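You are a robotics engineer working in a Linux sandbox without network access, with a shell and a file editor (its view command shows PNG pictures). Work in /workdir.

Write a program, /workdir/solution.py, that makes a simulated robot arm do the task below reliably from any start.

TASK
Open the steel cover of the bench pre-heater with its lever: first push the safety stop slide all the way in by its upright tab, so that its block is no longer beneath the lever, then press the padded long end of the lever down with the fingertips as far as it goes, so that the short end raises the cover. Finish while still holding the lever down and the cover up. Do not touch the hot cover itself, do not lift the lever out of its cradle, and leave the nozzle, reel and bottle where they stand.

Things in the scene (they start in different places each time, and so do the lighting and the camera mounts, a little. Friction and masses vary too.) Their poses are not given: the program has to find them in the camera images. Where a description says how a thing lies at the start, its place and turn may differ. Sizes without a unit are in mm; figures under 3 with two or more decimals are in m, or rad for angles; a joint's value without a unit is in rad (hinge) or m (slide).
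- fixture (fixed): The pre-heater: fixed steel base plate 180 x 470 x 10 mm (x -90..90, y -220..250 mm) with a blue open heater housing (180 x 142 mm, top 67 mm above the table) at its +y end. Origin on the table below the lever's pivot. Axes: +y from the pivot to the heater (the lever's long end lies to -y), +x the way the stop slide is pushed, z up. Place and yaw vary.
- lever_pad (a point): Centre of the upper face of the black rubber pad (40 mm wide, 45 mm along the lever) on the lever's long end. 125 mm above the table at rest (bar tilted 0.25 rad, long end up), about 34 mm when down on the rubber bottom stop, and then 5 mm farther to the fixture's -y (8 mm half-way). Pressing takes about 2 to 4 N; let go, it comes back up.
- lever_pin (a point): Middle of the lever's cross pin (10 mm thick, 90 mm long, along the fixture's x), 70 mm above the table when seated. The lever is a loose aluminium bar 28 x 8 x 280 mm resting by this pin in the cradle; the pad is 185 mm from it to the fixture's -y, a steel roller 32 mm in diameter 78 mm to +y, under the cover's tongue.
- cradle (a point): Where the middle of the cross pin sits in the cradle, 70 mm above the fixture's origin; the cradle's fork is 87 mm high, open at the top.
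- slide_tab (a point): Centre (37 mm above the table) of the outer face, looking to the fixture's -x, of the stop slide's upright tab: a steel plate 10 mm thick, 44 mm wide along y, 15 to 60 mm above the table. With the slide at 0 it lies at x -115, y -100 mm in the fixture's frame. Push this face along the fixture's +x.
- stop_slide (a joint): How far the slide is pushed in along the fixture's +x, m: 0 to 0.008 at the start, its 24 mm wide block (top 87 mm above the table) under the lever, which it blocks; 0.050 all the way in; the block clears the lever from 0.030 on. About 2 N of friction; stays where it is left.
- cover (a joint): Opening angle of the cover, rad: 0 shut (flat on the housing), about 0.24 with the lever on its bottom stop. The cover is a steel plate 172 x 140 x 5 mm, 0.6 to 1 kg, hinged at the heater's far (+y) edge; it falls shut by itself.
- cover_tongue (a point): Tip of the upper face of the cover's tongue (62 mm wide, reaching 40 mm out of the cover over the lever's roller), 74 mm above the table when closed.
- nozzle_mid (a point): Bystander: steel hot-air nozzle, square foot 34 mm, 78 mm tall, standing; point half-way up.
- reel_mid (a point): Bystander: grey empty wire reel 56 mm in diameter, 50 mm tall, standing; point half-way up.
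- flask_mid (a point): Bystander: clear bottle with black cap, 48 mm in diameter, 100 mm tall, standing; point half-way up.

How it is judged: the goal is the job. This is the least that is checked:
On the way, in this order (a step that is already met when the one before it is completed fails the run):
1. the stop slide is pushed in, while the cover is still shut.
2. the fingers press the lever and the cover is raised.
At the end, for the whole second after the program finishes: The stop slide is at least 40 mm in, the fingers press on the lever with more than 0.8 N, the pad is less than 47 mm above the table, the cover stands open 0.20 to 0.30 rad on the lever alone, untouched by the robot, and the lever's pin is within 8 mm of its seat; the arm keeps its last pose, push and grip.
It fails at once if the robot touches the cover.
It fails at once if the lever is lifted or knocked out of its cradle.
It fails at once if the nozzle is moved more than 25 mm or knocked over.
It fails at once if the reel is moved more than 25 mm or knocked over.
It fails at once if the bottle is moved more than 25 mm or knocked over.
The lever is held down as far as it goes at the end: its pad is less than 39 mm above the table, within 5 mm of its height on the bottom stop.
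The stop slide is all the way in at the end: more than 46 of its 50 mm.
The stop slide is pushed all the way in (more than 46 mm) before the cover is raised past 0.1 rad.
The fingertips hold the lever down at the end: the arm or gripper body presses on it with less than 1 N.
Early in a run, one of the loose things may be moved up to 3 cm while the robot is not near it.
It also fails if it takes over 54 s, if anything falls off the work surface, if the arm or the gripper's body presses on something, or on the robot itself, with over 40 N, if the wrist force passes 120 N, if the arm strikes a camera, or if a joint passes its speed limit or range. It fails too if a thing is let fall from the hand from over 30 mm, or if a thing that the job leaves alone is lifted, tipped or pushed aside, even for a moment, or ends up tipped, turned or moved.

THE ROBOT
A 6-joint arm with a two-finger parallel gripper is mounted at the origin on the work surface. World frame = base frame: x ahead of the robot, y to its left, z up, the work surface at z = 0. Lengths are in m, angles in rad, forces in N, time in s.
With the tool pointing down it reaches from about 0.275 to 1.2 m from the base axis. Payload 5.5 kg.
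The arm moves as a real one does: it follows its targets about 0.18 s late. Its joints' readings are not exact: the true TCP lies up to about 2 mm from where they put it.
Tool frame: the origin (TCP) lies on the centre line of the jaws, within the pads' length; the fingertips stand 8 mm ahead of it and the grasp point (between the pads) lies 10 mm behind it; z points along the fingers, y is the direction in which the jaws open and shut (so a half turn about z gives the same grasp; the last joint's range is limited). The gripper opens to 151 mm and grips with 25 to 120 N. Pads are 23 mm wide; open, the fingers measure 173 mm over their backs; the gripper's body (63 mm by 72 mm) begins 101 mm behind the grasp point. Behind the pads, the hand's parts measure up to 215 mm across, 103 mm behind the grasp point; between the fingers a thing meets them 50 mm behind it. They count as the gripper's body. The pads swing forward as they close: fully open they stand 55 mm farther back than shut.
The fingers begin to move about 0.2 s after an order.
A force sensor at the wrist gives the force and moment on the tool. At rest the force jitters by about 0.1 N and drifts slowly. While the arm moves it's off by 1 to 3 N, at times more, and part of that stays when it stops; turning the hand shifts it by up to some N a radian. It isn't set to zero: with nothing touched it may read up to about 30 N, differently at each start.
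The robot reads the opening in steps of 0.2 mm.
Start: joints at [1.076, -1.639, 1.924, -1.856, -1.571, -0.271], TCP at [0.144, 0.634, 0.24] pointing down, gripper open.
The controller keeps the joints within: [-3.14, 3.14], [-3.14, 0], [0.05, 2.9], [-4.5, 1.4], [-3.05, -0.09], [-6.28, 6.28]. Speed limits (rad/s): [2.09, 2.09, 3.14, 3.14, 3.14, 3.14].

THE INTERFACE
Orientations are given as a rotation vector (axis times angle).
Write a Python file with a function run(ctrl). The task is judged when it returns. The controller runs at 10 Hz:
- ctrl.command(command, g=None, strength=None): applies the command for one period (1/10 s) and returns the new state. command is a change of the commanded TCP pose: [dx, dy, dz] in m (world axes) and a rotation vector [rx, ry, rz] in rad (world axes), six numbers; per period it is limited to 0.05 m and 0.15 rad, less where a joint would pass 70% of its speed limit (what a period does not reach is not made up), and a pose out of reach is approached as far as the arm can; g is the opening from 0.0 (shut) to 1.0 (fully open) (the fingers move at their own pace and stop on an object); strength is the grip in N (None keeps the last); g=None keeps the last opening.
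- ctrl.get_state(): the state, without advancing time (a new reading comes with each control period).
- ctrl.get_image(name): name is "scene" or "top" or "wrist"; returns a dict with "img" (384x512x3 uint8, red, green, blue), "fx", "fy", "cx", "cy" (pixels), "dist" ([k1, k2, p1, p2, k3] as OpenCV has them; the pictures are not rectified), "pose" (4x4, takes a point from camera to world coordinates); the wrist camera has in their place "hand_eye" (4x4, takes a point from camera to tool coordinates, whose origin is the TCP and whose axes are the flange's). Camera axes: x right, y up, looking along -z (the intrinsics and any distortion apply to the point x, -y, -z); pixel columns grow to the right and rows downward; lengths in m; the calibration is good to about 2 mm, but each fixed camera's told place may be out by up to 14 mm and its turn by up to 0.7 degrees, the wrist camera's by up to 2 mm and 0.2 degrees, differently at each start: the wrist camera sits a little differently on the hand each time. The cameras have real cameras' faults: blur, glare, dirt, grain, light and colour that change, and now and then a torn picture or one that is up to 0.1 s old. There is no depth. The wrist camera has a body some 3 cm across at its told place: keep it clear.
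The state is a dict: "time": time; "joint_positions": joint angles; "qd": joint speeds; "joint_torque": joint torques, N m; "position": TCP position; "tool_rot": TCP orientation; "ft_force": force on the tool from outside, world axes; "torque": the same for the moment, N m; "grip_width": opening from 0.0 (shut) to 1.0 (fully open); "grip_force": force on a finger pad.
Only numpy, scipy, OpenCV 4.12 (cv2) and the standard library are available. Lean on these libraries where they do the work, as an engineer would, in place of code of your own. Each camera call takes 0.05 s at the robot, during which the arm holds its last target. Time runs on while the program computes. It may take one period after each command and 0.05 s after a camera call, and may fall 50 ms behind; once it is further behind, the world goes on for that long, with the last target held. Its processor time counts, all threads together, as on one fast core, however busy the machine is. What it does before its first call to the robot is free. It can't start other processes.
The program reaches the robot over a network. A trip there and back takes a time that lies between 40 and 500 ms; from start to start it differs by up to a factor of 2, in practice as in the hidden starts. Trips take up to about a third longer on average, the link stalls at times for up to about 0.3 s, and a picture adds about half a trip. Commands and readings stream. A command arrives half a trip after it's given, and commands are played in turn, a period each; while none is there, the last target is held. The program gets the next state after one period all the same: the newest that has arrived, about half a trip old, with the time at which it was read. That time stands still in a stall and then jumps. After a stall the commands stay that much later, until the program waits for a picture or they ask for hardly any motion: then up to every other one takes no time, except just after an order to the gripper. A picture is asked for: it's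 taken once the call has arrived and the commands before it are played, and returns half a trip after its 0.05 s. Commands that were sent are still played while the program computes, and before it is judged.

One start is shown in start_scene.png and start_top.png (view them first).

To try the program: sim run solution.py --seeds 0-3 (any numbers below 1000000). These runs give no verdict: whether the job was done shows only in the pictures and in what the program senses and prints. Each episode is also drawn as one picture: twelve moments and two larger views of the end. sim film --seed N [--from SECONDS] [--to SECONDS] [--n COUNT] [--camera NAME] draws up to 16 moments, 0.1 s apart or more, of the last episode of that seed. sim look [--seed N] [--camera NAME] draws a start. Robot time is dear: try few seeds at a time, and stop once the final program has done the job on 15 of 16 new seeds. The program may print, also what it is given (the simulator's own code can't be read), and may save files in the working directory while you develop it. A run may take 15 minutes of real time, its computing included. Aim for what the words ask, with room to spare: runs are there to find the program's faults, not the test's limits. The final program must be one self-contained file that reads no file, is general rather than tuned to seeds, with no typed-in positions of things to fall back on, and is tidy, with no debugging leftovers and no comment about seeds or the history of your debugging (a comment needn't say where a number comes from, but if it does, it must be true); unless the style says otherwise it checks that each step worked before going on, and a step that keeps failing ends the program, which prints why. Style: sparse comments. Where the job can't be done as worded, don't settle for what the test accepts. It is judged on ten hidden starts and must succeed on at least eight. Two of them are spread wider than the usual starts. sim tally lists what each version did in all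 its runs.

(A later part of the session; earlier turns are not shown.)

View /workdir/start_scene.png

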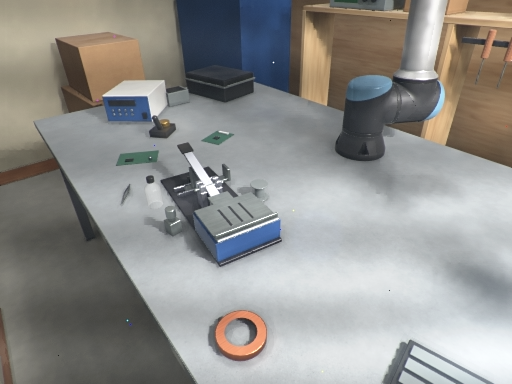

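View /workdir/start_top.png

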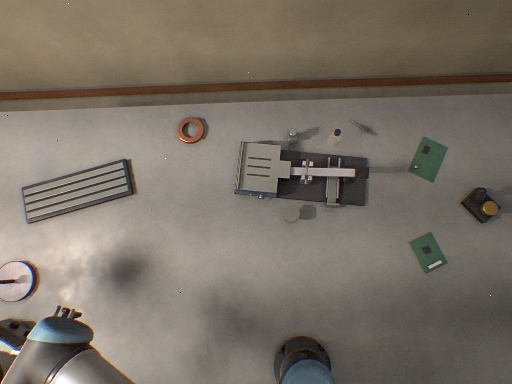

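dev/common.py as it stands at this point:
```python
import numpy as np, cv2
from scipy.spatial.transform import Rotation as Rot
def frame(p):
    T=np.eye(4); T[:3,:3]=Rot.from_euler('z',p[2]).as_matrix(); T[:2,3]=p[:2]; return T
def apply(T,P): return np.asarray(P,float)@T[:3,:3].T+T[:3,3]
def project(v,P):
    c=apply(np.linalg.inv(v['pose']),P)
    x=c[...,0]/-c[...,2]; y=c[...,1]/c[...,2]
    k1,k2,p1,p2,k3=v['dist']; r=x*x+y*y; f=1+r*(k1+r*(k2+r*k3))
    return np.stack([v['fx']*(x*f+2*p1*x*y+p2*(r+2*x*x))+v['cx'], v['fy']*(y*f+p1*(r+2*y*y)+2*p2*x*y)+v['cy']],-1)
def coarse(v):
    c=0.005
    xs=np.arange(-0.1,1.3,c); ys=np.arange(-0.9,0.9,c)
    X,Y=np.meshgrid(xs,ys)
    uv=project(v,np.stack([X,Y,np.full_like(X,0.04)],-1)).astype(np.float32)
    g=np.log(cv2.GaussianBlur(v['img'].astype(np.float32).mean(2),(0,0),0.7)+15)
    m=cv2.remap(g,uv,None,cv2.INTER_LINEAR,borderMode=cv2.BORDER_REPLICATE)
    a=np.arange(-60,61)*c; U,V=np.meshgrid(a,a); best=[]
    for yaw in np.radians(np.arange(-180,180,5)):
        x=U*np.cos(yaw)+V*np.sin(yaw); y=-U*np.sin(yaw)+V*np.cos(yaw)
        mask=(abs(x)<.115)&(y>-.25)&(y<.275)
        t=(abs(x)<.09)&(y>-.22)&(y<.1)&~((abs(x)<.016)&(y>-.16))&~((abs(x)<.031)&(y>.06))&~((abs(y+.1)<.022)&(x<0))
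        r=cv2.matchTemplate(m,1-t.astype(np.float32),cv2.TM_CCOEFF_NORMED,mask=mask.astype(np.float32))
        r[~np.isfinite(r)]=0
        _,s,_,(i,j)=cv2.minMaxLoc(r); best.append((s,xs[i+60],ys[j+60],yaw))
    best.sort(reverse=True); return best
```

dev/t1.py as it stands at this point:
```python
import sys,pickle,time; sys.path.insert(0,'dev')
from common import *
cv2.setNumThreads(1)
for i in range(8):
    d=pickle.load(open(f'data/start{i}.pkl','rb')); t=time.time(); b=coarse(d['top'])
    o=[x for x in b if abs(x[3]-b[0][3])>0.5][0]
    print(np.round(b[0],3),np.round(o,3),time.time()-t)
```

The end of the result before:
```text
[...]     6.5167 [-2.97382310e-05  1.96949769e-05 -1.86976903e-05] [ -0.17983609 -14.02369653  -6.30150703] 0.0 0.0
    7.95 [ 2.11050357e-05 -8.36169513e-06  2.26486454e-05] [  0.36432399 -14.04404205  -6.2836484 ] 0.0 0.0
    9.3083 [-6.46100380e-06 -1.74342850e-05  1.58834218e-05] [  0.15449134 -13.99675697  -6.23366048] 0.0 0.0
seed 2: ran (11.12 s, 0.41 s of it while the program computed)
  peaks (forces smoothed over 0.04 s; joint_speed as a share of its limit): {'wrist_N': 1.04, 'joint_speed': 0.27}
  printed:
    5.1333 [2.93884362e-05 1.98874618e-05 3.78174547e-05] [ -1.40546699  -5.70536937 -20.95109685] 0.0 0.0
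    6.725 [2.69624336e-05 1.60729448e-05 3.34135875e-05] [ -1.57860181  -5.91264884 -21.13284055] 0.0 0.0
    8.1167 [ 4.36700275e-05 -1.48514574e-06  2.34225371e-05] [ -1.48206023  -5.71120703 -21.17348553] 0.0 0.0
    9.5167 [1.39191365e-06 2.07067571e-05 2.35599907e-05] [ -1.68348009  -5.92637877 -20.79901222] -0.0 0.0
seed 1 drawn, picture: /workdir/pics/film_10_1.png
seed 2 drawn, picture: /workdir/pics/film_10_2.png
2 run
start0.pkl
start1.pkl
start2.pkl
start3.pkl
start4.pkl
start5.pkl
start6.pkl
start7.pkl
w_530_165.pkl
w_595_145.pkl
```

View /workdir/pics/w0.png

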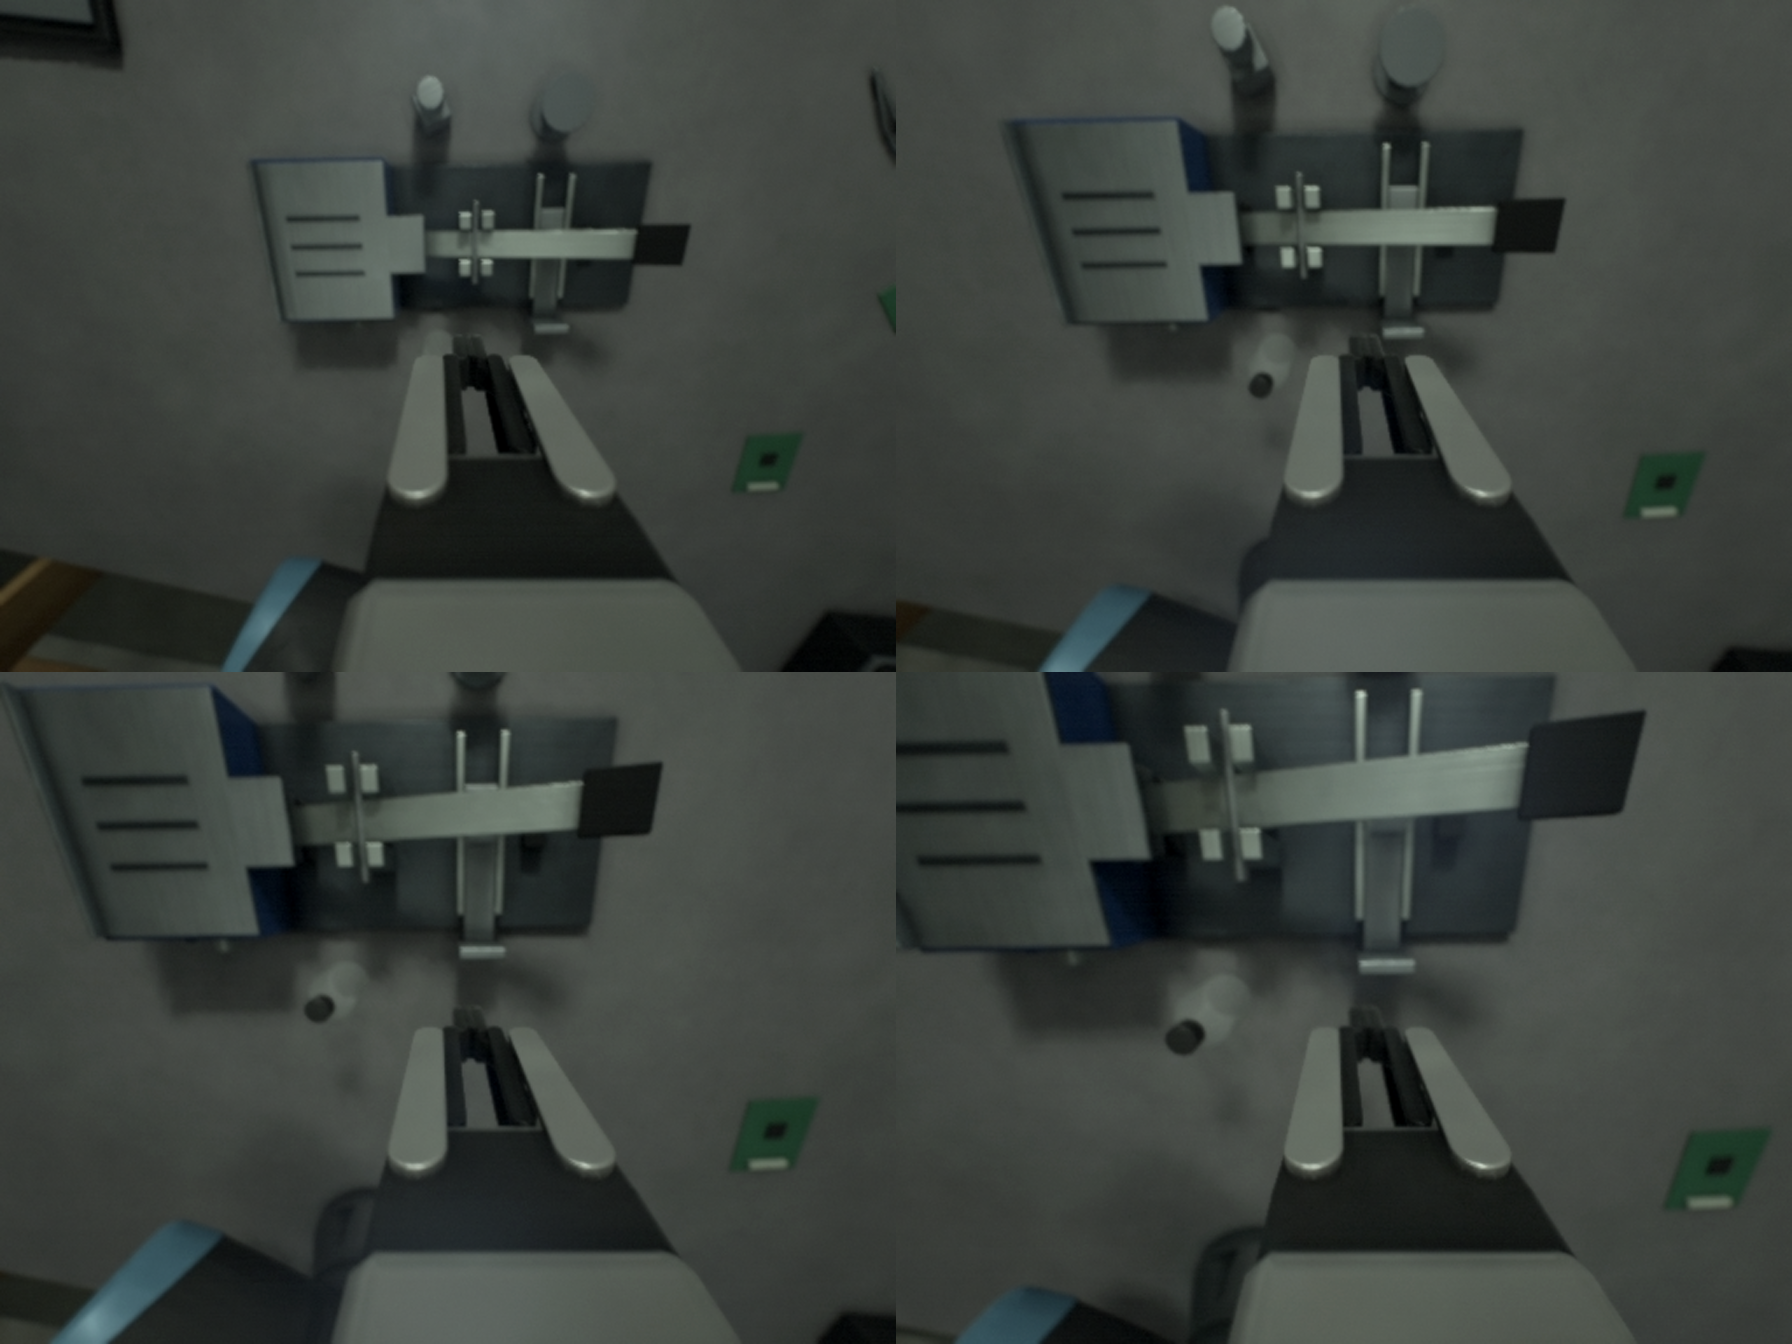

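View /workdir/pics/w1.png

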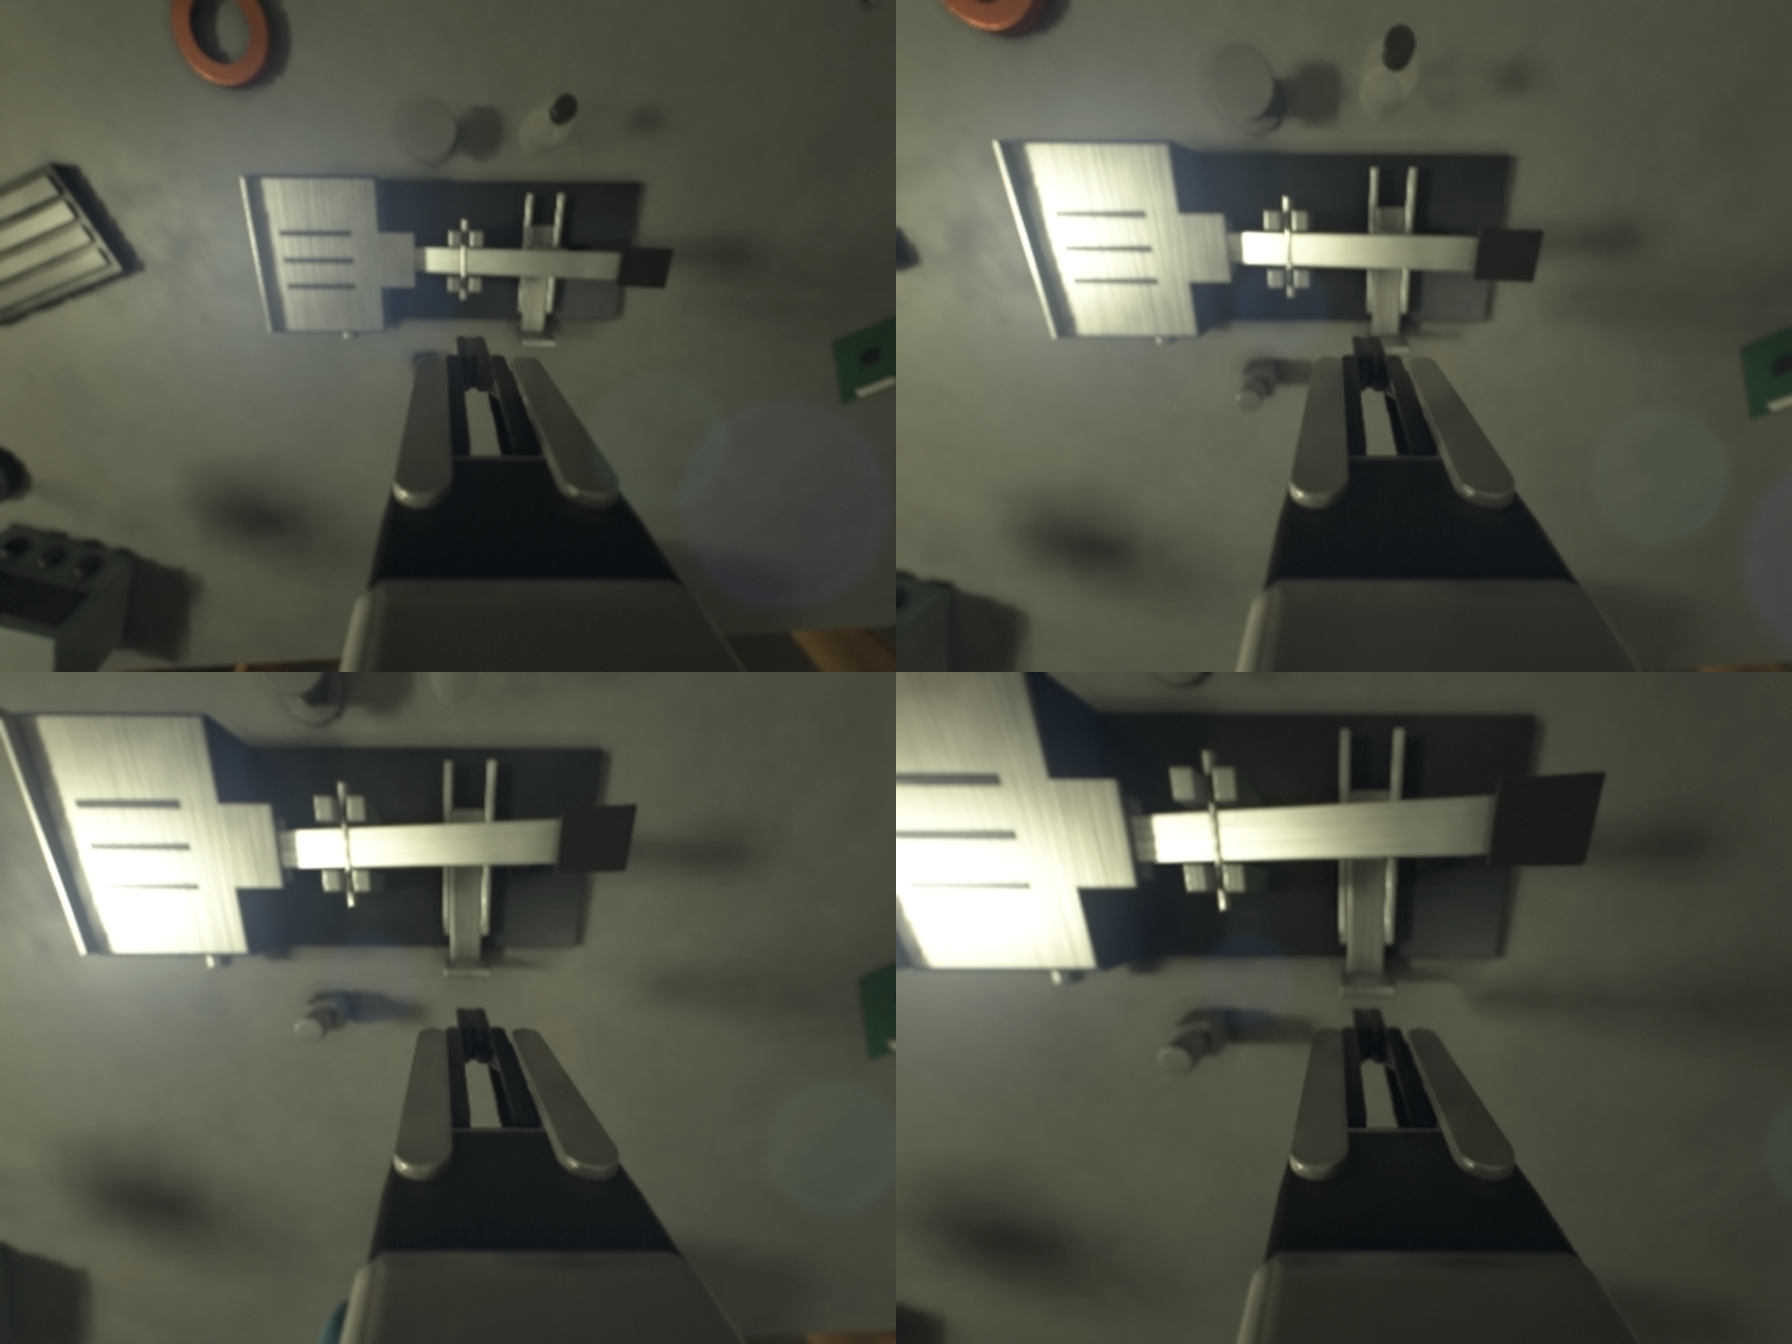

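```bash
cd /workdir; cat >> dev/common.py <<'E'
from scipy import ndimage, optimize
def lever(x,s,h,a=0.25): return [x, -s*np.cos(a)+h*np.sin(a), 70+s*np.sin(a)+h*np.cos(a)]
def chain(*P): return list(zip(P[:-1],P[1:]))
def model():
    # bright side to the left, seen from above
    E=chain([90,80,10],[90,-220,10],[25,-220,10])+chain([-25,-220,10],[-90,-220,10],[-90,-130,10])+chain([-90,-70,10],[-90,80,10])
    E+=chain(lever(-14,15,4),lever(-14,160,4))+chain(lever(14,160,4),lever(14,15,4))
    E+=chain(lever(20,162.5,9.5),lever(20,207.5,9.5),lever(-20,207.5,9.5),lever(-20,162.5,9.5))+chain(lever(-14,162.5,9.5),lever(14,162.5,9.5))
    return E
def samples(E,step=6):
    P=[];N=[]
    for a,b in E:
        a=np.array(a,float);b=np.array(b,float);L=np.linalg.norm(b-a);n=max(2,int(L/step))
        P.append(a+np.outer((np.arange(n)+.5)/n,b-a)); N.append(np.tile(np.cross([0,0,1],(b-a)/L),(n,1)))
    return np.vstack(P)/1000,np.vstack(N)
def fit(views,p,E):
    P,N=samples(E)
    for sig in(5,3,1.5,1):
        G=[ndimage.gaussian_filter(np.log(v['img'].mean(2)+10),sig) for v in views]
        def sc(q):
            F=frame(q);t=0
            for v,g in zip(views,G):
                u=project(v,apply(F,P));n=project(v,apply(F,P+N*1e-3))-u;n/=np.linalg.norm(n,axis=1)[:,None]
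                d=ndimage.map_coordinates(g,(u+n*sig)[:,::-1].T,order=1,mode='nearest')-ndimage.map_coordinates(g,(u-n*sig)[:,::-1].T,order=1,mode='nearest')
                t+=np.tanh(d/.5).mean()
            return -t/len(views)
        r=optimize.minimize(sc,p,method='Nelder-Mead',options=dict(initial_simplex=p+np.vstack([np.zeros(3),np.diag([.002,.002,.01])*sig]),xatol=1e-4,fatol=1e-4));p=r.x
    return p,-r.fun
E
cat > dev/t2.py <<'E'
import sys,pickle,time,glob; sys.path.insert(0,'dev')
from common import *
out=[]
for f in sorted(glob.glob('data/w_*')):
    d=pickle.load(open(f,'rb'))
    for v in d['w']+[d['top'],d['scene']]:
        print(*[np.round(x,4) for x in fit([v],d['p'],model())])
    p,_=fit(d['w'],d['p'],model())
    for v in d['w'][1:3]:
        Y,X=np.meshgrid(np.arange(280,-240,-.5),np.arange(120,-140,-.5))
        uv=project(v,apply(frame(p),np.stack([X,Y,X*0+74],-1)/1000)).astype(np.float32)
        im=cv2.remap(v['img'],uv,None,cv2.INTER_CUBIC); im=(255*(im/255)**.7).astype(np.uint8)
        for y in range(-220,281,20):
            c=(280-y)*2; cv2.line(im,(c,0),(c,519),(255,255,0),1) if y%100==0 else cv2.line(im,(c,230),(c,250),(255,0,0),1)
        for x in range(-120,121,20):
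            r=(120-x)*2; cv2.line(im,(190,r),(210,r),(255,0,0),1)
        out.append(im)
        if f.find('530')>0:
            g=im[...,2].astype(int)
            g=cv2.remap(v['img'],uv,None,cv2.INTER_CUBIC).mean(2)
            from scipy.signal import find_peaks
            for nm,pr,ax in(('across y=170',g[:,200:240].mean(1),X[:,0]),('across y=85',g[:,380:400].mean(1),X[:,0]),('along x=0',g[237:243].mean(0),Y[0]),('along x=60',g[110:130].mean(0),Y[0])):
                dd=np.gradient(pr);k,_=find_peaks(abs(dd),height=1.5);print(nm,[(float(ax[i]),round(float(dd[i]),1)) for i in k])
cv2.imwrite('pics/r.png',np.vstack([np.hstack(out[:2]),np.hstack(out[2:])])[...,::-1])
E
python3 dev/t2.py
```

View /workdir/pics/r.png

```text
[0.5369 0.1515 0.3719] 0.4498
[0.5361 0.1507 0.3709] 0.4055
[0.5361 0.1511 0.3651] 0.3198
[0.5362 0.1516 0.3626] 0.2479
[0.5235 0.1646 0.3551] 0.4164
[0.5573 0.1629 0.3511] 0.3591
across y=170 [(90.5, -2.7), (87.0, 2.1), (35.0, -4.4), (33.5, -4.9), (29.5, 5.0), (28.0, 4.0), (4.5, -4.7), (3.0, -3.8), (-0.5, 4.0), (-1.5, 4.2), (-3.0, 3.0), (-25.5, -3.9), (-27.0, -3.9), (-30.0, 3.6), (-31.5, 3.8), (-33.0, 2.9), (-82.0, -2.8), (-83.5, -3.9), (-85.5, -3.4)]
across y=85 [(85.0, -3.0), (84.0, -3.3), (82.5, -3.2), (33.5, 8.0), (32.0, 6.8), (-28.5, -7.1), (-30.0, -9.2), (-31.5, -7.6)]
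along x=0 [(239.0, -2.4), (237.0, -2.2), (208.0, -2.9), (207.0, -3.1), (128.5, 4.1), (127.0, 4.2), (58.0, -6.2), (56.5, -8.3), (44.0, 2.1), (42.5, 1.8), (41.0, 1.7), (39.0, 1.9), (38.0, 1.7), (18.5, -2.0), (7.0, 1.5), (3.5, -2.0), (1.5, 3.0), (-170.0, -2.6), (-171.0, -2.9), (-173.0, -3.9), (-174.5, -7.2), (-176.0, -8.7), (-234.0, 7.9)]
along x=60 [(244.5, -2.0), (238.5, -1.8), (236.5, -2.0), (96.0, -7.0), (-72.5, 9.8), (-73.5, 10.4), (-78.0, -9.4), (-79.5, -11.2), (-105.5, 10.6), (-112.0, -8.6), (-189.0, 3.6)]
across y=170 [(96.0, 33.8), (89.0, -2.7), (88.0, -2.7), (34.5, -4.8), (29.0, 4.7), (28.0, 4.3), (4.0, -5.0), (-0.5, 4.4), (-2.0, 4.0), (-25.0, -3.3), (-26.5, -4.4), (-31.5, 4.3), (-33.0, 3.5), (-84.5, -4.5), (-85.5, -4.3), (-90.0, 1.5)]
across y=85 [(94.5, 38.6), (93.0, -3.0), (83.0, -2.3), (80.0, -2.8), (77.0, -2.7), (32.5, 8.0), (-30.5, -8.9)]
along x=0 [(240.5, -2.6), (233.0, -1.6), (208.5, -3.1), (128.0, 4.1), (126.5, 3.8), (57.0, -7.4), (56.0, -7.3), (42.0, 2.1), (18.5, -2.1), (7.5, 2.0), (4.0, -1.7), (1.5, 4.1), (-2.0, -1.5), (-167.5, -3.1), (-168.5, -3.4), (-172.5, -8.7), (-230.5, 9.4)]
along x=60 [(259.0, 7.8), (256.5, 7.0), (247.0, -2.0), (240.0, -2.5), (233.0, -1.6), (96.5, -7.4), (-71.0, -2.6), (-72.0, -2.6), (-73.5, -1.9), (-77.0, 4.6), (-81.0, -3.8), (-82.5, -5.2), (-109.0, 6.0), (-115.5, -2.3), (-192.0, 3.1)]
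[ 0.5793  0.1415 -0.0948] 0.4251
[ 0.5785  0.1416 -0.0956] 0.4446
[ 0.5777  0.1424 -0.094 ] 0.4703
[ 0.5774  0.1428 -0.0922] 0.4685
[ 0.5899  0.1379 -0.1123] 0.6921
[ 0.5859  0.1746 -0.0848] 0.4485
```

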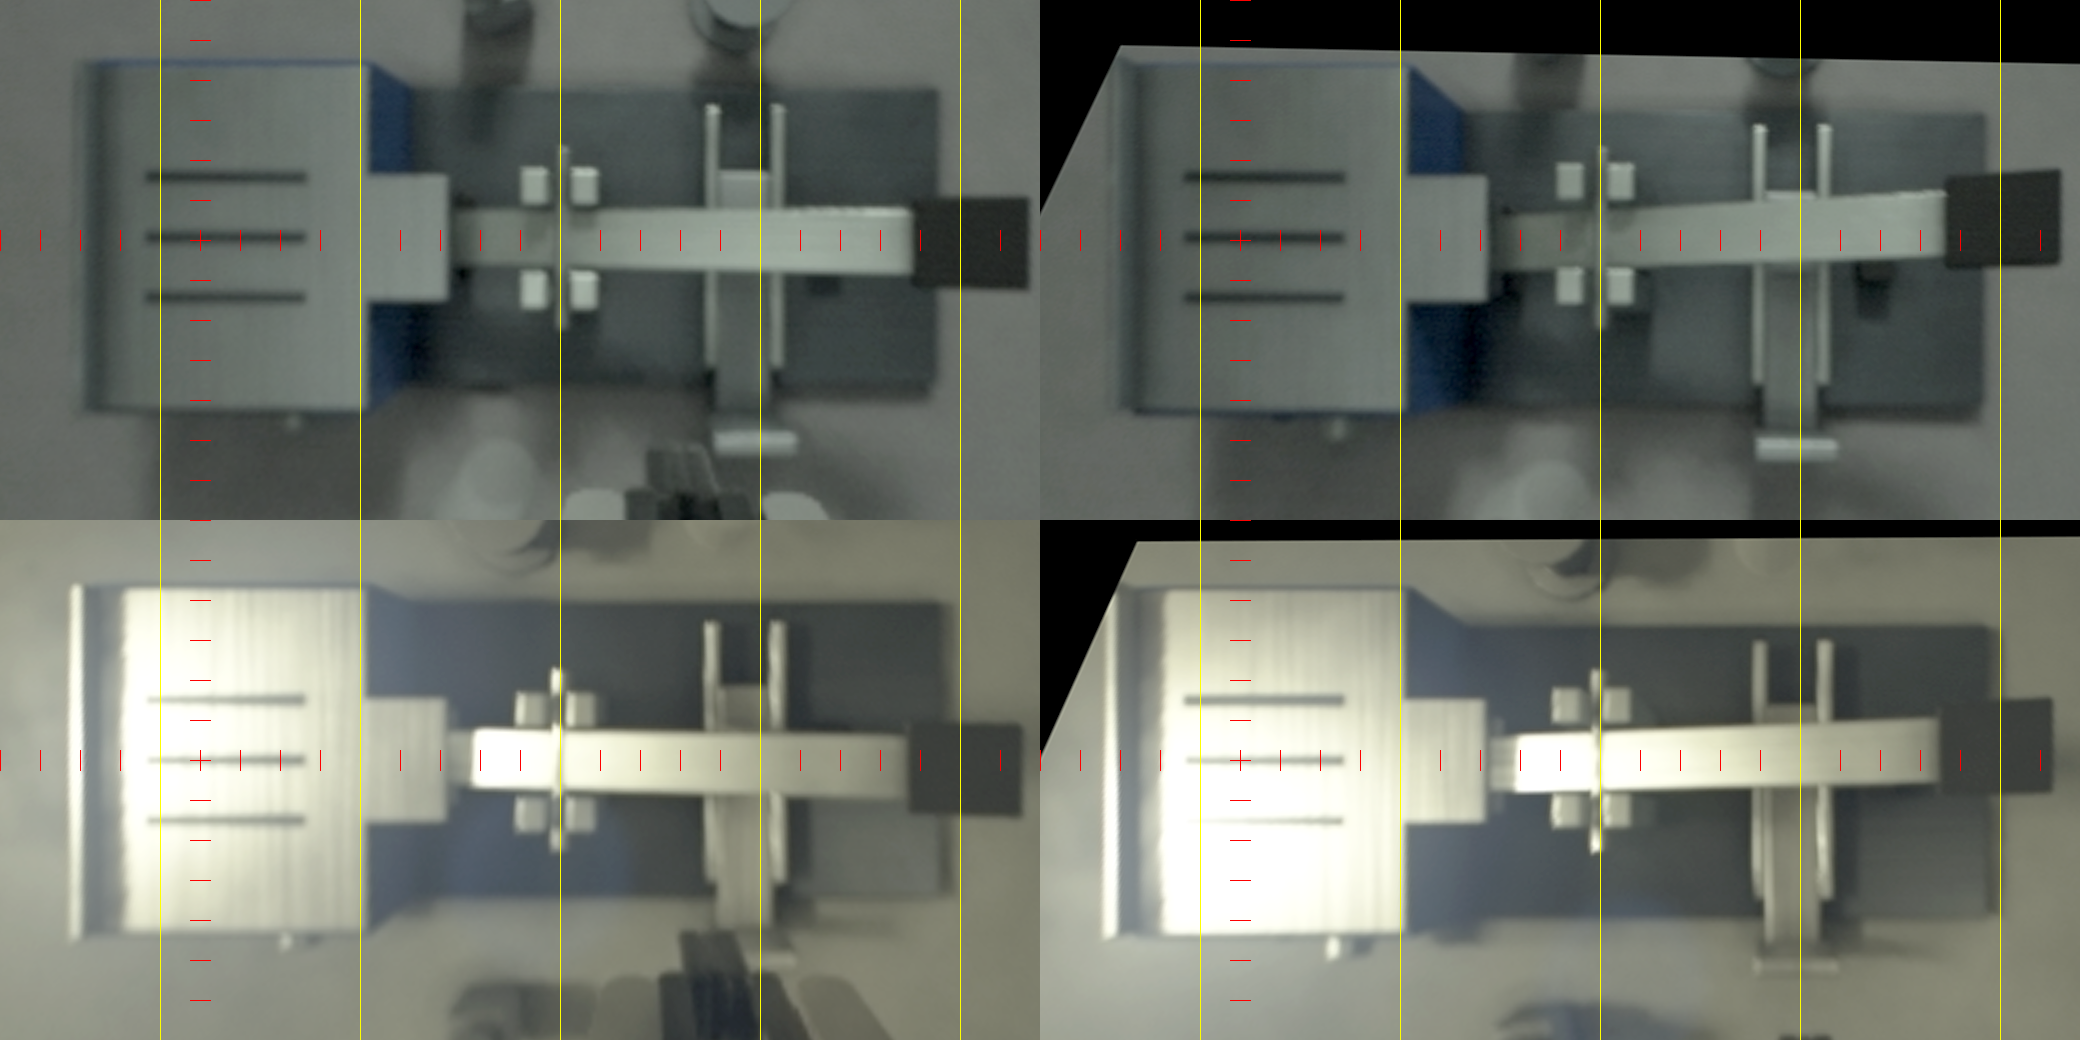

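```bash
cd /workdir; cat > dev/vision.py <<'E'
"""Open the pre-heater's cover: push the stop slide in, then hold the lever down."""
import cv2
import numpy as np
from scipy import ndimage, optimize
from scipy.spatial.transform import Rotation

MM = 1e-3

# Fixture frame, mm and rad.
PIN_Z = 70
PAD_ARM, PAD_RISE = 185, 9.5
LEVER_UP, LEVER_DOWN = 0.25, -0.247
TAB_X, TAB_Y, SLIDE_TRAVEL = -115, -100, 50
COVER_TOP, HINGE_Y, COVER_OPEN = 74, 237, 0.24

# Shut fingers, mm from the TCP.
TIP_AHEAD, TIP_HALF = 8, 11.5


class Failure(Exception):
    pass


# ---------------------------------------------------------------- geometry

def rigid(rotation, position):
    matrix = np.eye(4)
    matrix[:3, :3] = rotation.as_matrix()
    matrix[:3, 3] = position
    return matrix


def to_world(pose, points):
    """Fixture-frame points (mm) to world (m), for the fixture's pose (x, y, yaw)."""
    turn = Rotation.from_euler("z", pose[2]).as_matrix()
    return MM * np.asarray(points, float) @ turn.T + [pose[0], pose[1], 0]


def on_lever(x, arm, rise, tilt=LEVER_UP):
    c, s = np.cos(tilt), np.sin(tilt)
    return np.array([x, rise * s - arm * c, PIN_Z + arm * s + rise * c])


def on_cover(x, y, angle):
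    arm = HINGE_Y - y
    return np.array([x, HINGE_Y - arm * np.cos(angle), COVER_TOP + arm * np.sin(angle)])


def edge_points(lines, spacing=6):
    """Points and normals along polylines that, seen from above, are brighter on their left."""
    points, normals = [], []
    for line in lines:
        line = np.asarray(line, float)
        for a, b in zip(line, line[1:]):
            length = np.linalg.norm(b - a)
            count = max(2, round(length / spacing))
            points += [a + (b - a) * (i + 0.5) / count for i in range(count)]
            normals += [np.cross([0, 0, 1], (b - a) / length)] * count
    return np.array(points), np.array(normals)


def cover_lines(angle):
    rim = [(-86, 97), (-31, 97), (-31, 57), (31, 57), (31, 97), (86, 97)]
    slots = [[(x + 2.5 * side, 168 + 40 * side), (x + 2.5 * side, 168 - 40 * side)]
             for x in (-30, 0, 30) for side in (-1, 1)]
    return [[on_cover(x, y, angle) for x, y in line] for line in [rim] + slots]


def fixture_lines():
    plate = [[(90, 80, 10), (90, -220, 10), (25, -220, 10)],
             [(-25, -220, 10), (-90, -220, 10), (-90, -130, 10)],
             [(-90, -70, 10), (-90, 80, 10)]]
    bar = [[on_lever(-14, 15, 4), on_lever(-14, 162, 4), on_lever(14, 162, 4), on_lever(14, 15, 4)]]
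    pad = [[on_lever(x, PAD_ARM + d, PAD_RISE)
            for x, d in ((20, -22.5), (20, 22.5), (-20, 22.5), (-20, -22.5))]]
    return plate + bar + pad + cover_lines(0)


FIXTURE_EDGES = edge_points(fixture_lines())


# ---------------------------------------------------------------- vision

class View:
    """One calibrated picture."""

    def __init__(self, shot, camera_pose):
        self.shot = shot
        self.from_world = np.linalg.inv(camera_pose)
        self.grey = np.log(shot["img"].mean(axis=2, dtype=np.float32) + 10)

    def project(self, points):
        p = points @ self.from_world[:3, :3].T + self.from_world[:3, 3]
        depth = np.maximum(-p[..., 2], 0.01)
        x, y = p[..., 0] / depth, -p[..., 1] / depth
        k1, k2, p1, p2, k3 = self.shot["dist"]
        r2 = np.minimum(x * x + y * y, 1.5)
        radial = 1 + r2 * (k1 + r2 * (k2 + r2 * k3))
        u = x * radial + 2 * p1 * x * y + p2 * (r2 + 2 * x * x)
        v = y * radial + 2 * p2 * x * y + p1 * (r2 + 2 * y * y)
        return np.stack([self.shot["fx"] * u + self.shot["cx"],
                         self.shot["fy"] * v + self.shot["cy"]], axis=-1)

    def scorer(self, blur):
        """A function that rates, from -1 to 1, how well edges at a fixture pose match the picture."""
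        grey = cv2.GaussianBlur(self.grey, (0, 0), 0.7 * blur)

        def score(pose, edges):
            points, normals = edges
            at = self.project(to_world(pose, points))
            across = self.project(to_world(pose, points + normals)) - at
            across *= blur / np.linalg.norm(across, axis=1, keepdims=True)
            bright, dark = (ndimage.map_coordinates(grey, p.T[::-1], order=1, mode="nearest")
                            for p in (at + across, at - across))
            return np.tanh((bright - dark) / 0.25).mean()
        return score

    def search(self, centre, reach, yaws, cell):
        """Best pose on a grid for each yaw, best first, from overhead maps at several heights."""
        points, normals = (a[::2] for a in FIXTURE_EDGES)
        margin, n = int(0.26 / cell), int(reach / cell)
        axis = cell * np.arange(-n - margin, n + margin + 1)
        x, y = np.meshgrid(centre[0] + axis, centre[1] + axis, indexing="ij")
        heights = 10 + 16 * np.round((points[:, 2] - 10) / 16)
        slopes = {}
        for z in set(heights):
            pixels = self.project(np.stack([x, y, np.full_like(x, z * MM)], axis=-1))
            flat = cv2.remap(self.grey, pixels.astype(np.float32), None, cv2.INTER_LINEAR,
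                             borderMode=cv2.BORDER_REPLICATE)
            slope = np.array(np.gradient(cv2.GaussianBlur(flat, (0, 0), 0.8)))
            slopes[z] = slope / (np.linalg.norm(slope, axis=0) + 0.06)
        found = []
        for yaw in yaws:
            cells = np.round(to_world((0, 0, yaw), points)[:, :2] / cell).astype(int) + margin
            turned = (to_world((0, 0, yaw), normals) / MM).tolist()
            total = np.zeros((2 * n + 1, 2 * n + 1), np.float32)
            for (i, j), (nx, ny, _), z in zip(cells, turned, heights):
                gx, gy = slopes[z][:, i:i + 2 * n + 1, j:j + 2 * n + 1]
                total += nx * gx + ny * gy
            i, j = np.unravel_index(total.argmax(), total.shape)
            found.append((total[i, j], centre[0] + (i - n) * cell, centre[1] + (j - n) * cell, yaw))
        return [np.array(f[1:]) for f in sorted(found, reverse=True)]

    def refine(self, pose):
        for blur in (2.0, 1.2):
            score = self.scorer(blur)
            simplex = pose + np.vstack([np.zeros(3), blur * np.diag([0.002, 0.002, 0.012])])
            result = optimize.minimize(lambda p: -score(p, FIXTURE_EDGES), pose, method="Nelder-Mead",
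                                       options={"initial_simplex": simplex, "xatol": 2e-4, "fatol": 1e-3})
            pose = result.x
        return pose, -result.fun

    def locate(self, centre, reach, yaws, cell):
        fits = [self.refine(pose) for pose in self.search(centre, reach, yaws, cell)[:3]]
        return max(fits, key=lambda fit: fit[1])
E
cat > dev/t3.py <<'E'
import sys,pickle,time,glob; sys.path.insert(0,'dev')
from vision import *
cv2.setNumThreads(1)
np.set_printoptions(precision=4,suppress=True)
Y=np.radians(np.arange(-180,180,4))
for i in range(8):
    d=pickle.load(open(f'data/start{i}.pkl','rb'))
    for n in('top','scene'):
        t=time.time(); v=View(d[n],d[n]['pose']); r=v.locate((0.6,0),0.6,Y,0.007); t=time.time()-t
        o=[v.refine(p)[1] for p in v.search((0.6,0),.6,Y[abs(Y-r[0][2])>.5],.007)[:4]]
        print(n,r[0],round(r[1],3),'false',round(max(o),3),round(t,2))
for f in sorted(glob.glob('data/w_*')):
    d=pickle.load(open(f,'rb'))
    for w in d['w']:
        t=time.time();print(*View(w,w['pose']).locate(d['p'],0.06,d['p'][2]+np.arange(-.12,.13,.03),0.004),time.time()-t)
E
OMP_NUM_THREADS=1 python3 dev/t3.py
```

```text
top [ 0.5904  0.1413 -0.108 ] 0.873 false 0.51 1.44
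scene [ 0.5839  0.166  -0.0952] 0.661 false 0.32 1.48
top [0.6616 0.047  0.156 ] 0.878 false 0.445 1.48
scene [0.6655 0.0653 0.1637] 0.641 false 0.308 1.54
top [0.5241 0.1643 0.3442] 0.745 false 0.323 1.56
scene [0.5658 0.1634 0.2863] 0.385 false 0.301 1.6
top [ 0.6336  0.0136 -0.1551] 0.753 false 0.431 1.62
scene [ 0.613   0.0058 -0.1378] 0.785 false 0.35 1.75
top [0.6521 0.062  0.053 ] 0.918 false 0.452 1.87
scene [0.6649 0.0627 0.0623] 0.672 false 0.315 1.61
top [ 0.5348  0.0868 -0.0105] 0.838 false 0.446 1.57
scene [0.5383 0.0686 0.0163] 0.553 false 0.356 1.67
top [ 0.6064  0.0843 -0.1216] 0.887 false 0.472 1.58
scene [ 0.6025  0.0679 -0.0999] 0.72 false 0.31 1.3
top [ 0.6019  0.14   -0.027 ] 0.903 false 0.491 1.23
scene [ 0.5897  0.1521 -0.0251] 0.617 false 0.267 1.45
[0.5374 0.1511 0.3617] 0.763019859790802 0.24764633178710938
[0.5367 0.1506 0.3614] 0.7502713203430176 0.23094964027404785
[0.5363 0.1508 0.3605] 0.6750648617744446 0.24406933784484863
[0.5365 0.1508 0.3609] 0.5989610552787781 0.31820201873779297
[ 0.5789  0.1416 -0.0931] 0.7018376588821411 0.35510969161987305
[ 0.5782  0.1415 -0.0929] 0.7380033731460571 0.3392484188079834
[ 0.5777  0.1423 -0.0949] 0.7405903339385986 0.3527958393096924
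[ 0.5776  0.1423 -0.0948] 0.737906813621521 0.345444917678833
```

```bash
cd /workdir; (cat dev/vision.py; cat <<'E'
import pickle
def run(ctrl):
    np.set_printoptions(precision=2,suppress=True)
    s=ctrl.get_state(); d={}
    t=ctrl.get_image('top')
    p,sc=View(t,t['pose']).locate((.6,0),.6,np.radians(np.arange(-180,180,4)),.007)
    cur=[s['position'].copy(),Rotation.from_rotvec(s['tool_rot'])]
    log=[]
    def cmd(c,g=None):
        s=ctrl.command(c,g=g); cur[0]=cur[0]+c[:3]; log.append((s['time'],*loc(cur[0]),*loc(s['position']),*(Rotation.from_euler('z',-p[2]).apply(s['ft_force'])))); return s
    def loc(P): return Rotation.from_euler('z',-p[2]).apply(P-[p[0],p[1],0])*1000
    def wait(n):
        for k in range(n): cmd(np.zeros(6))
    def move(P,v=0.3,g=None,w=6):
        R=Rotation.from_euler('z',p[2])*Rotation.from_euler('x',np.pi)
        dp=to_world(p,P)-cur[0]; dr=(R*cur[1].inv()).as_rotvec()
        n=int(max(np.linalg.norm(dp)/v,np.linalg.norm(dr)/0.8)*15)+3
        for k in np.diff((1-np.cos(np.linspace(0,np.pi,n+1)))/2): cmd(np.r_[dp*k,dr*k],g=g)
        cur[1]=R; wait(w)
    def shot(k):
        v=ctrl.get_image('wrist'); s=ctrl.get_state(); v['pose']=rigid(Rotation.from_rotvec(s['tool_rot']),s['position'])@v['hand_eye']; d[k]=v; d[k+'_s']=ctrl.get_image('scene'); return View(v,v['pose'])
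    move([-90,-50,200],g=0.)
    p,sc=shot('a').locate(p,.06,p[2]+np.arange(-.12,.13,.03),.004); print(p,sc); d['p']=p
    move([-140,-100,100],w=0); move([-140,-100,42],v=.1)
    def push(path,axis,lim):
        f0=np.array(log[-1][7:]); i0=len(log)
        for P in path:
            cmd(np.r_[to_world(p,P)-cur[0],0,0,0])
            if np.linalg.norm(np.array(log[-1][7:])-f0)>lim: break
        wait(10)
        for l in log[i0:]: print(round(l[0],2),np.array(l[1:4]),np.array(l[4:7]),np.array(l[7:])-f0)
    push([[x,-100,42] for x in np.r_[np.arange(-140,-83,2.5),np.arange(-82,-70,.3)]],0,7)
    shot('b')
    move([-95,-100,42],v=.1,w=0); move([-95,-100,170]); shot('c')
    move([0,-177,170],w=0); move([0,-177,146])
    def pt(z):
        a=np.arcsin((z-8-2.8-70-9.3)/185); return [0,on_lever(0,185,9.5,min(a,.25))[1],z]
    push([pt(z) for z in np.r_[np.arange(146,51,-3),np.arange(51,38,-.3)]],2,9)
    shot('d'); d['top']=ctrl.get_image('top')
    pickle.dump(d,open(f'/workdir/data/c_{int(p[0]*1000)}.pkl','wb'))
E
) > dev/exp.py; sim run dev/exp.py --seeds 1
```

```text
seed 1: ran (26.33 s, 0.27 s of it while the program computed)
  peaks (forces smoothed over 0.04 s; joint_speed as a share of its limit): {'wrist_N': 28.32, 'joint_speed': 0.32}
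  printed:
    [0.54 0.15 0.36] 0.731310248374939
    7.6 [-140. -100.   42.] [-140.   -100.     42.04] [ 0.32  0.09 -0.1 ]
    7.71 [-137.5 -100.    42. ] [-139.99 -100.02   42.03] [ 0.32  0.13 -0.12]
    7.8 [-135. -100.   42.] [-140.   -100.     42.01] [-0.06  0.05  0.19]
    7.91 [-132.5 -100.    42. ] [-139.22  -99.98   42.  ] [ 0.09 -0.14 -0.19]
    8.01 [-130. -100.   42.] [-137.46 -100.01   41.98] [0.21 0.19 0.05]
    8.12 [-127.5 -100.    42. ] [-135.   -100.02   42.02] [0.27 0.13 0.06]
    8.21 [-125. -100.   42.] [-132.8  -100.03   42.02] [ 0.4   0.46 -0.65]
    8.3 [-122.5 -100.    42. ] [-130.52 -100.03   42.05] [0.07 0.29 0.09]
    8.41 [-120. -100.   42.] [-127.83 -100.01   42.02] [ 0.45  0.1  -0.15]
    8.51 [-117.5 -100.    42. ] [-125.37 -100.01   42.02] [ 0.29 -0.06 -0.23]
    8.59 [-115. -100.   42.] [-123.39 -100.01   41.98] [-1.87  0.46  1.45]
    8.72 [-112.5 -100.    42. ] [-120.27 -100.06   42.01] [-2.06  0.08  1.08]
    8.81 [-110. -100.   42.] [-117.95 -100.07   42.02] [-1.66 -0.07  1.23]
    8.9 [-107.5 -100.    42. ] [-115.67 -100.04   42.02] [-2.13 -0.31  1.04]
    9.01 [-105. -100.   42.] [-112.97 -100.06   41.99] [-2.12 -0.45  0.42]
    9.1 [-102.5 -100.    42. ] [-110.72 -100.06   41.96] [-2.03 -0.84  0.58]
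    9.22 [-100. -100.   42.] [-107.82 -100.05   41.97] [-1.71 -0.85  0.97]
    9.31 [ -97.5 -100.    42. ] [-105.5  -100.1    42.03] [-1.72 -0.46  0.92]
    9.41 [ -95. -100.   42.] [-102.99 -100.12   42.01] [-1.85 -0.58  0.83]
    9.52 [ -92.5 -100.    42. ] [-100.26 -100.11   42.02] [-1.91 -0.97  0.98]
    9.62 [ -90. -100.   42.] [ -97.77 -100.13   42.01] [-1.94 -0.98  1.  ]
    9.71 [ -87.5 -100.    42. ] [ -95.48 -100.11   42.03] [-1.64 -1.2   0.83]
    9.8 [ -85. -100.   42.] [ -93.21 -100.15   42.01] [-2.23 -1.67  1.02]
    9.91 [ -82. -100.   42.] [ -90.64 -100.11   41.97] [-2.15 -1.66  0.17]
    10.0 [ -81.7 -100.    42. ] [ -88.37 -100.21   42.03] [-1.75 -1.79 -0.06]
    10.11 [ -81.4 -100.    42. ] [ -85.6  -100.17   42.  ] [-1.88 -1.93  0.43]
    10.22 [ -81.1 -100.    42. ] [ -83.36 -100.18   41.96] [-1.23 -2.43 -0.28]
    10.3 [ -80.8 -100.    42. ] [ -82.41 -100.2    42.02] [-1.42 -2.44 -0.23]
    10.42 [ -80.5 -100.    42. ] [ -81.72 -100.21   42.01] [-1.47 -2.16 -0.32]
    10.51 [ -80.2 -100.    42. ] [ -81.36 -100.21   41.99] [-1.32 -2.34 -0.07]
    10.62 [ -79.9 -100.    42. ] [ -81.02 -100.17   41.97] [-1.24 -2.22 -0.31]
    10.72 [ -79.6 -100.    42. ] [ -80.7  -100.24   42.02] [-1.78 -2.31 -0.3 ]
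    10.81 [ -79.3 -100.    42. ] [ -80.4  -100.19   42.  ] [-1.66 -1.73 -0.18]
    10.91 [ -79. -100.   42.] [ -80.11 -100.12   41.99] [-1.32 -1.93 -0.05]
    11.01 [ -78.7 -100.    42. ] [ -79.87 -100.18   41.97] [-1.67 -1.96 -0.23]
    11.1 [ -78.4 -100.    42. ] [ -79.56 -100.17   41.99] [-1.5  -1.96 -0.04]
    11.21 [ -78.1 -100.    42. ] [ -79.21 -100.15   41.99] [-1.6  -1.87  0.09]
    11.31 [ -77.8 -100.    42. ] [ -78.94 -100.16   41.99] [-1.61 -1.84 -0.19]
    11.4 [ -77.5 -100.    42. ] [ -78.65 -100.15   41.97] [-1.45 -2.   -0.07]
    11.51 [ -77.2 -100.    42. ] [ -78.34 -100.13   41.97] [-1.48 -2.23 -0.27]
    11.62 [ -76.9 -100.    42. ] [ -78.   -100.17   41.98] [-1.76 -1.92 -0.35]
    11.7 [ -76.6 -100.    42. ] [ -77.72 -100.17   42.01] [-1.77 -2.18 -0.28]
    11.78 [ -76.3 -100.    42. ] [ -77.49 -100.16   41.99] [-1.59 -2.17 -0.52]
    11.91 [ -76. -100.   42.] [ -77.12 -100.13   41.99] [-1.64 -1.92 -0.11]
    12.01 [ -75.7 -100.    42. ] [ -76.88 -100.09   41.93] [-1.6  -2.37 -0.18]
    12.12 [ -75.4 -100.    42. ] [ -76.73 -100.17   41.93] [-7.53 -1.32  5.46]
    12.19 [ -75.4 -100.    42. ] [ -76.68 -100.16   41.9 ] [-10.99  -0.76   8.93]
    12.31 [ -75.4 -100.    42. ] [ -76.65 -100.15   41.86] [-16.31   0.04  14.11]
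    12.41 [ -75.4 -100.    42. ] [ -76.55 -100.16   41.87] [-19.38   0.37  17.13]
    12.51 [ -75.4 -100.    42. ] [ -76.55 -100.17   41.85] [-20.28   0.47  18.08]
    12.59 [ -75.4 -100.    42. ] [ -76.51 -100.18   41.87] [-20.42   0.8   18.38]
    12.7 [ -75.4 -100.    42. ] [ -76.51 -100.2    41.89] [-20.77   0.58  18.67]
    12.82 [ -75.4 -100.    42. ] [ -76.53 -100.18   41.89] [-20.66   0.57  18.57]
    12.89 [ -75.4 -100.    42. ] [ -76.54 -100.16   41.85] [-20.79   0.46  18.45]
    13.01 [ -75.4 -100.    42. ] [ -76.51 -100.18   41.89] [-20.99   0.56  18.53]
    13.11 [ -75.4 -100.    42. ] [ -76.53 -100.17   41.86] [-20.83   0.67  18.66]
    18.06 [  -0.  -176.9  146. ] [   0.02 -176.97  146.04] [ 0.19 -0.13  0.02]
    18.15 [  -0.  -176.9  143. ] [  -0.   -176.98  145.99] [-0.04 -0.13 -0.18]
    18.23 [  -0.  -176.9  140. ] [   0.   -177.01  146.  ] [-0.08 -0.11 -0.01]
    18.37 [  -0.  -176.9  137. ] [   0.09 -177.    145.14] [ 0.11 -0.38  0.44]
    18.45 [   0.   -177.46  134.  ] [   0.05 -176.99  143.42] [-0.47  0.1   0.2 ]
    18.56 [  -0.   -178.32  131.  ] [   0.02 -176.93  140.52] [-0.42 -0.52 -0.14]
    18.66 [  -0.   -179.13  128.  ] [   0.02 -177.1   137.61] [ 0.04 -0.46 -0.02]
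    18.76 [  -0.   -179.89  125.  ] [   0.02 -177.55  134.65] [-0.1  -0.46  0.67]
    18.86 [  -0.   -180.59  122.  ] [   0.1  -178.31  131.8 ] [-0.23 -0.78  0.95]
    18.96 [   0.   -181.24  119.  ] [   0.1  -179.11  128.78] [-0.23 -1.13  1.94]
    19.06 [   0.   -181.85  116.  ] [   0.12 -179.87  125.84] [-0.53 -1.15  1.78]
    19.16 [   0.  -182.4  113. ] [   0.19 -180.67  122.95] [-0.73 -1.66  1.98]
    19.26 [   0.  -182.9  110. ] [   0.18 -181.35  119.94] [-0.08 -2.34  2.07]
    19.36 [   0.   -183.36  107.  ] [   0.22 -182.04  117.  ] [ 0.06 -2.02  1.96]
    19.45 [   0.   -183.76  104.  ] [   0.24 -182.58  114.27] [-0.24 -2.54  2.42]
    19.55 [  -0.   -184.12  101.  ] [   0.24 -183.11  111.25] [-0.09 -2.05  1.98]
    19.66 [   0.   -184.43   98.  ] [   0.22 -183.59  107.99] [-0.78 -1.93  2.5 ]
    19.76 [  -0.   -184.68   95.  ] [   0.22 -183.97  104.98] [-0.05 -2.29  2.21]
    19.87 [  -0.   -184.89   92.  ] [   0.21 -184.36  101.69] [-0.01 -2.31  1.94]
    19.96 [  -0.   -185.05   89.  ] [   0.23 -184.69   98.99] [-0.15 -1.91  2.35]
    20.06 [   0.   -185.17   86.  ] [   0.22 -184.94   95.98] [-0.75 -1.66  2.31]
    20.17 [   0.   -185.23   83.  ] [   0.24 -185.19   92.72] [-0.13 -1.89  2.12]
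    20.26 [   0.   -185.24   80.  ] [   0.22 -185.39   89.99] [-0.01 -2.03  1.96]
    20.33 [   0.   -185.21   77.  ] [   0.23 -185.45   87.74] [-0.22 -1.91  2.14]
    20.45 [  -0.   -185.12   74.  ] [   0.23 -185.54   84.21] [ 0.37 -2.36  1.67]
    20.56 [  -0.   -184.99   71.  ] [   0.24 -185.63   81.01] [-0.26 -2.6   2.18]
    20.67 [   0.   -184.81   68.  ] [   0.23 -185.57   77.72] [-0.21 -2.43  2.24]
    20.76 [   0.   -184.58   65.  ] [   0.23 -185.49   74.97] [-0.41 -2.46  2.26]
    20.87 [  -0.  -184.3   62. ] [   0.24 -185.35   71.74] [-0.4  -2.8   1.82]
    20.96 [  -0.   -183.96   59.  ] [   0.21 -185.19   68.95] [-0.15 -2.29  1.8 ]
    21.05 [  -0.   -183.58   56.  ] [   0.24 -185.04   66.22] [-0.11 -2.53  2.06]
    21.16 [  -0.   -183.15   53.  ] [   0.23 -184.69   62.96] [ 0.15 -2.48  1.64]
    21.26 [   0.   -182.83   51.  ] [   0.25 -184.43   59.99] [-0.06 -2.13  1.68]
    21.36 [  -0.   -182.78   50.7 ] [   0.25 -184.04   56.99] [-0.17 -2.47  1.6 ]
    21.46 [   0.   -182.73   50.4 ] [   0.22 -183.66   54.23] [-0.26 -2.12  2.  ]
    21.55 [   0.   -182.68   50.1 ] [   0.17 -183.36   52.44] [ 0.01 -2.03  1.82]
    21.66 [  -0.   -182.63   49.8 ] [   0.16 -183.18   51.35] [-0.05 -2.35  1.8 ]
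    21.76 [  -0.   -182.57   49.5 ] [   0.21 -183.13   50.9 ] [-0.13 -2.29  2.02]
    21.86 [  -0.   -182.52   49.2 ] [   0.2  -183.09   50.52] [-0.11 -2.19  2.12]
    21.96 [  -0.   -182.47   48.9 ] [   0.21 -182.98   50.16] [-0.18 -2.49  1.73]
    22.04 [   0.   -182.42   48.6 ] [   0.22 -182.99   49.91] [ 0.03 -2.52  1.7 ]
    22.17 [   0.   -182.36   48.3 ] [   0.21 -182.9    49.52] [ 0.02 -2.6   1.79]
    22.27 [   0.   -182.31   48.  ] [   0.19 -182.87   49.21] [ 0.13 -2.87  1.68]
    22.35 [  -0.   -182.25   47.7 ] [   0.22 -182.81   49.01] [-0.15 -2.69  2.04]
    22.45 [   0.  -182.2   47.4] [   0.21 -182.74   48.68] [-0.08 -2.55  1.7 ]
    22.56 [   0.   -182.14   47.1 ] [   0.21 -182.68   48.36] [ 0.02 -2.81  2.1 ]
    22.67 [  -0.   -182.08   46.8 ] [   0.24 -182.66   48.07] [-0.07 -2.64  1.8 ]
    22.75 [   0.   -182.03   46.5 ] [   0.19 -182.61   47.77] [-0.05 -2.58  1.86]
    22.87 [  -0.   -181.97   46.2 ] [   0.17 -182.5    47.38] [ 0.04 -2.67  1.88]
    22.97 [  -0.   -181.91   45.9 ] [   0.23 -182.51   47.16] [-0.1  -2.49  2.37]
    23.06 [   0.   -181.85   45.6 ] [   0.24 -182.49   46.93] [-0.73 -2.25  4.13]
    23.17 [  -0.   -181.79   45.3 ] [   0.34 -182.53   46.75] [-1.57 -2.16  6.94]
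    23.25 [   0.   -181.73   45.  ] [   0.38 -182.53   46.57] [-2.67 -1.74  9.35]
    23.35 [   0.   -181.73   45.  ] [   0.42 -182.53   46.39] [-3.91 -1.09 12.49]
    23.44 [   0.   -181.73   45.  ] [   0.44 -182.53   46.21] [-5.05 -0.62 15.2 ]
    23.55 [   0.   -181.73   45.  ] [   0.52 -182.56   46.13] [-5.99  0.03 18.29]
    23.66 [   0.   -181.73   45.  ] [   0.53 -182.53   46.05] [-6.65 -0.15 18.91]
    23.76 [   0.   -181.73   45.  ] [   0.53 -182.58   46.08] [-6.66  0.34 19.36]
    23.86 [   0.   -181.73   45.  ] [   0.54 -182.55   46.06] [-6.89  0.46 19.36]
    23.96 [   0.   -181.73   45.  ] [   0.53 -182.55   46.01] [-6.63  0.16 19.14]
    24.06 [   0.   -181.73   45.  ] [   0.53 -182.55   46.03] [-6.75  0.34 19.23]
    24.13 [   0.   -181.73   45.  ] [   0.57 -182.55   46.06] [-6.69  0.2  19.44]
    24.27 [   0.   -181.73   45.  ] [   0.52 -182.55   46.02] [-6.92  0.28 19.26]
seed 1 drawn, picture: /workdir/pics/film_11_1.png
1 run
```

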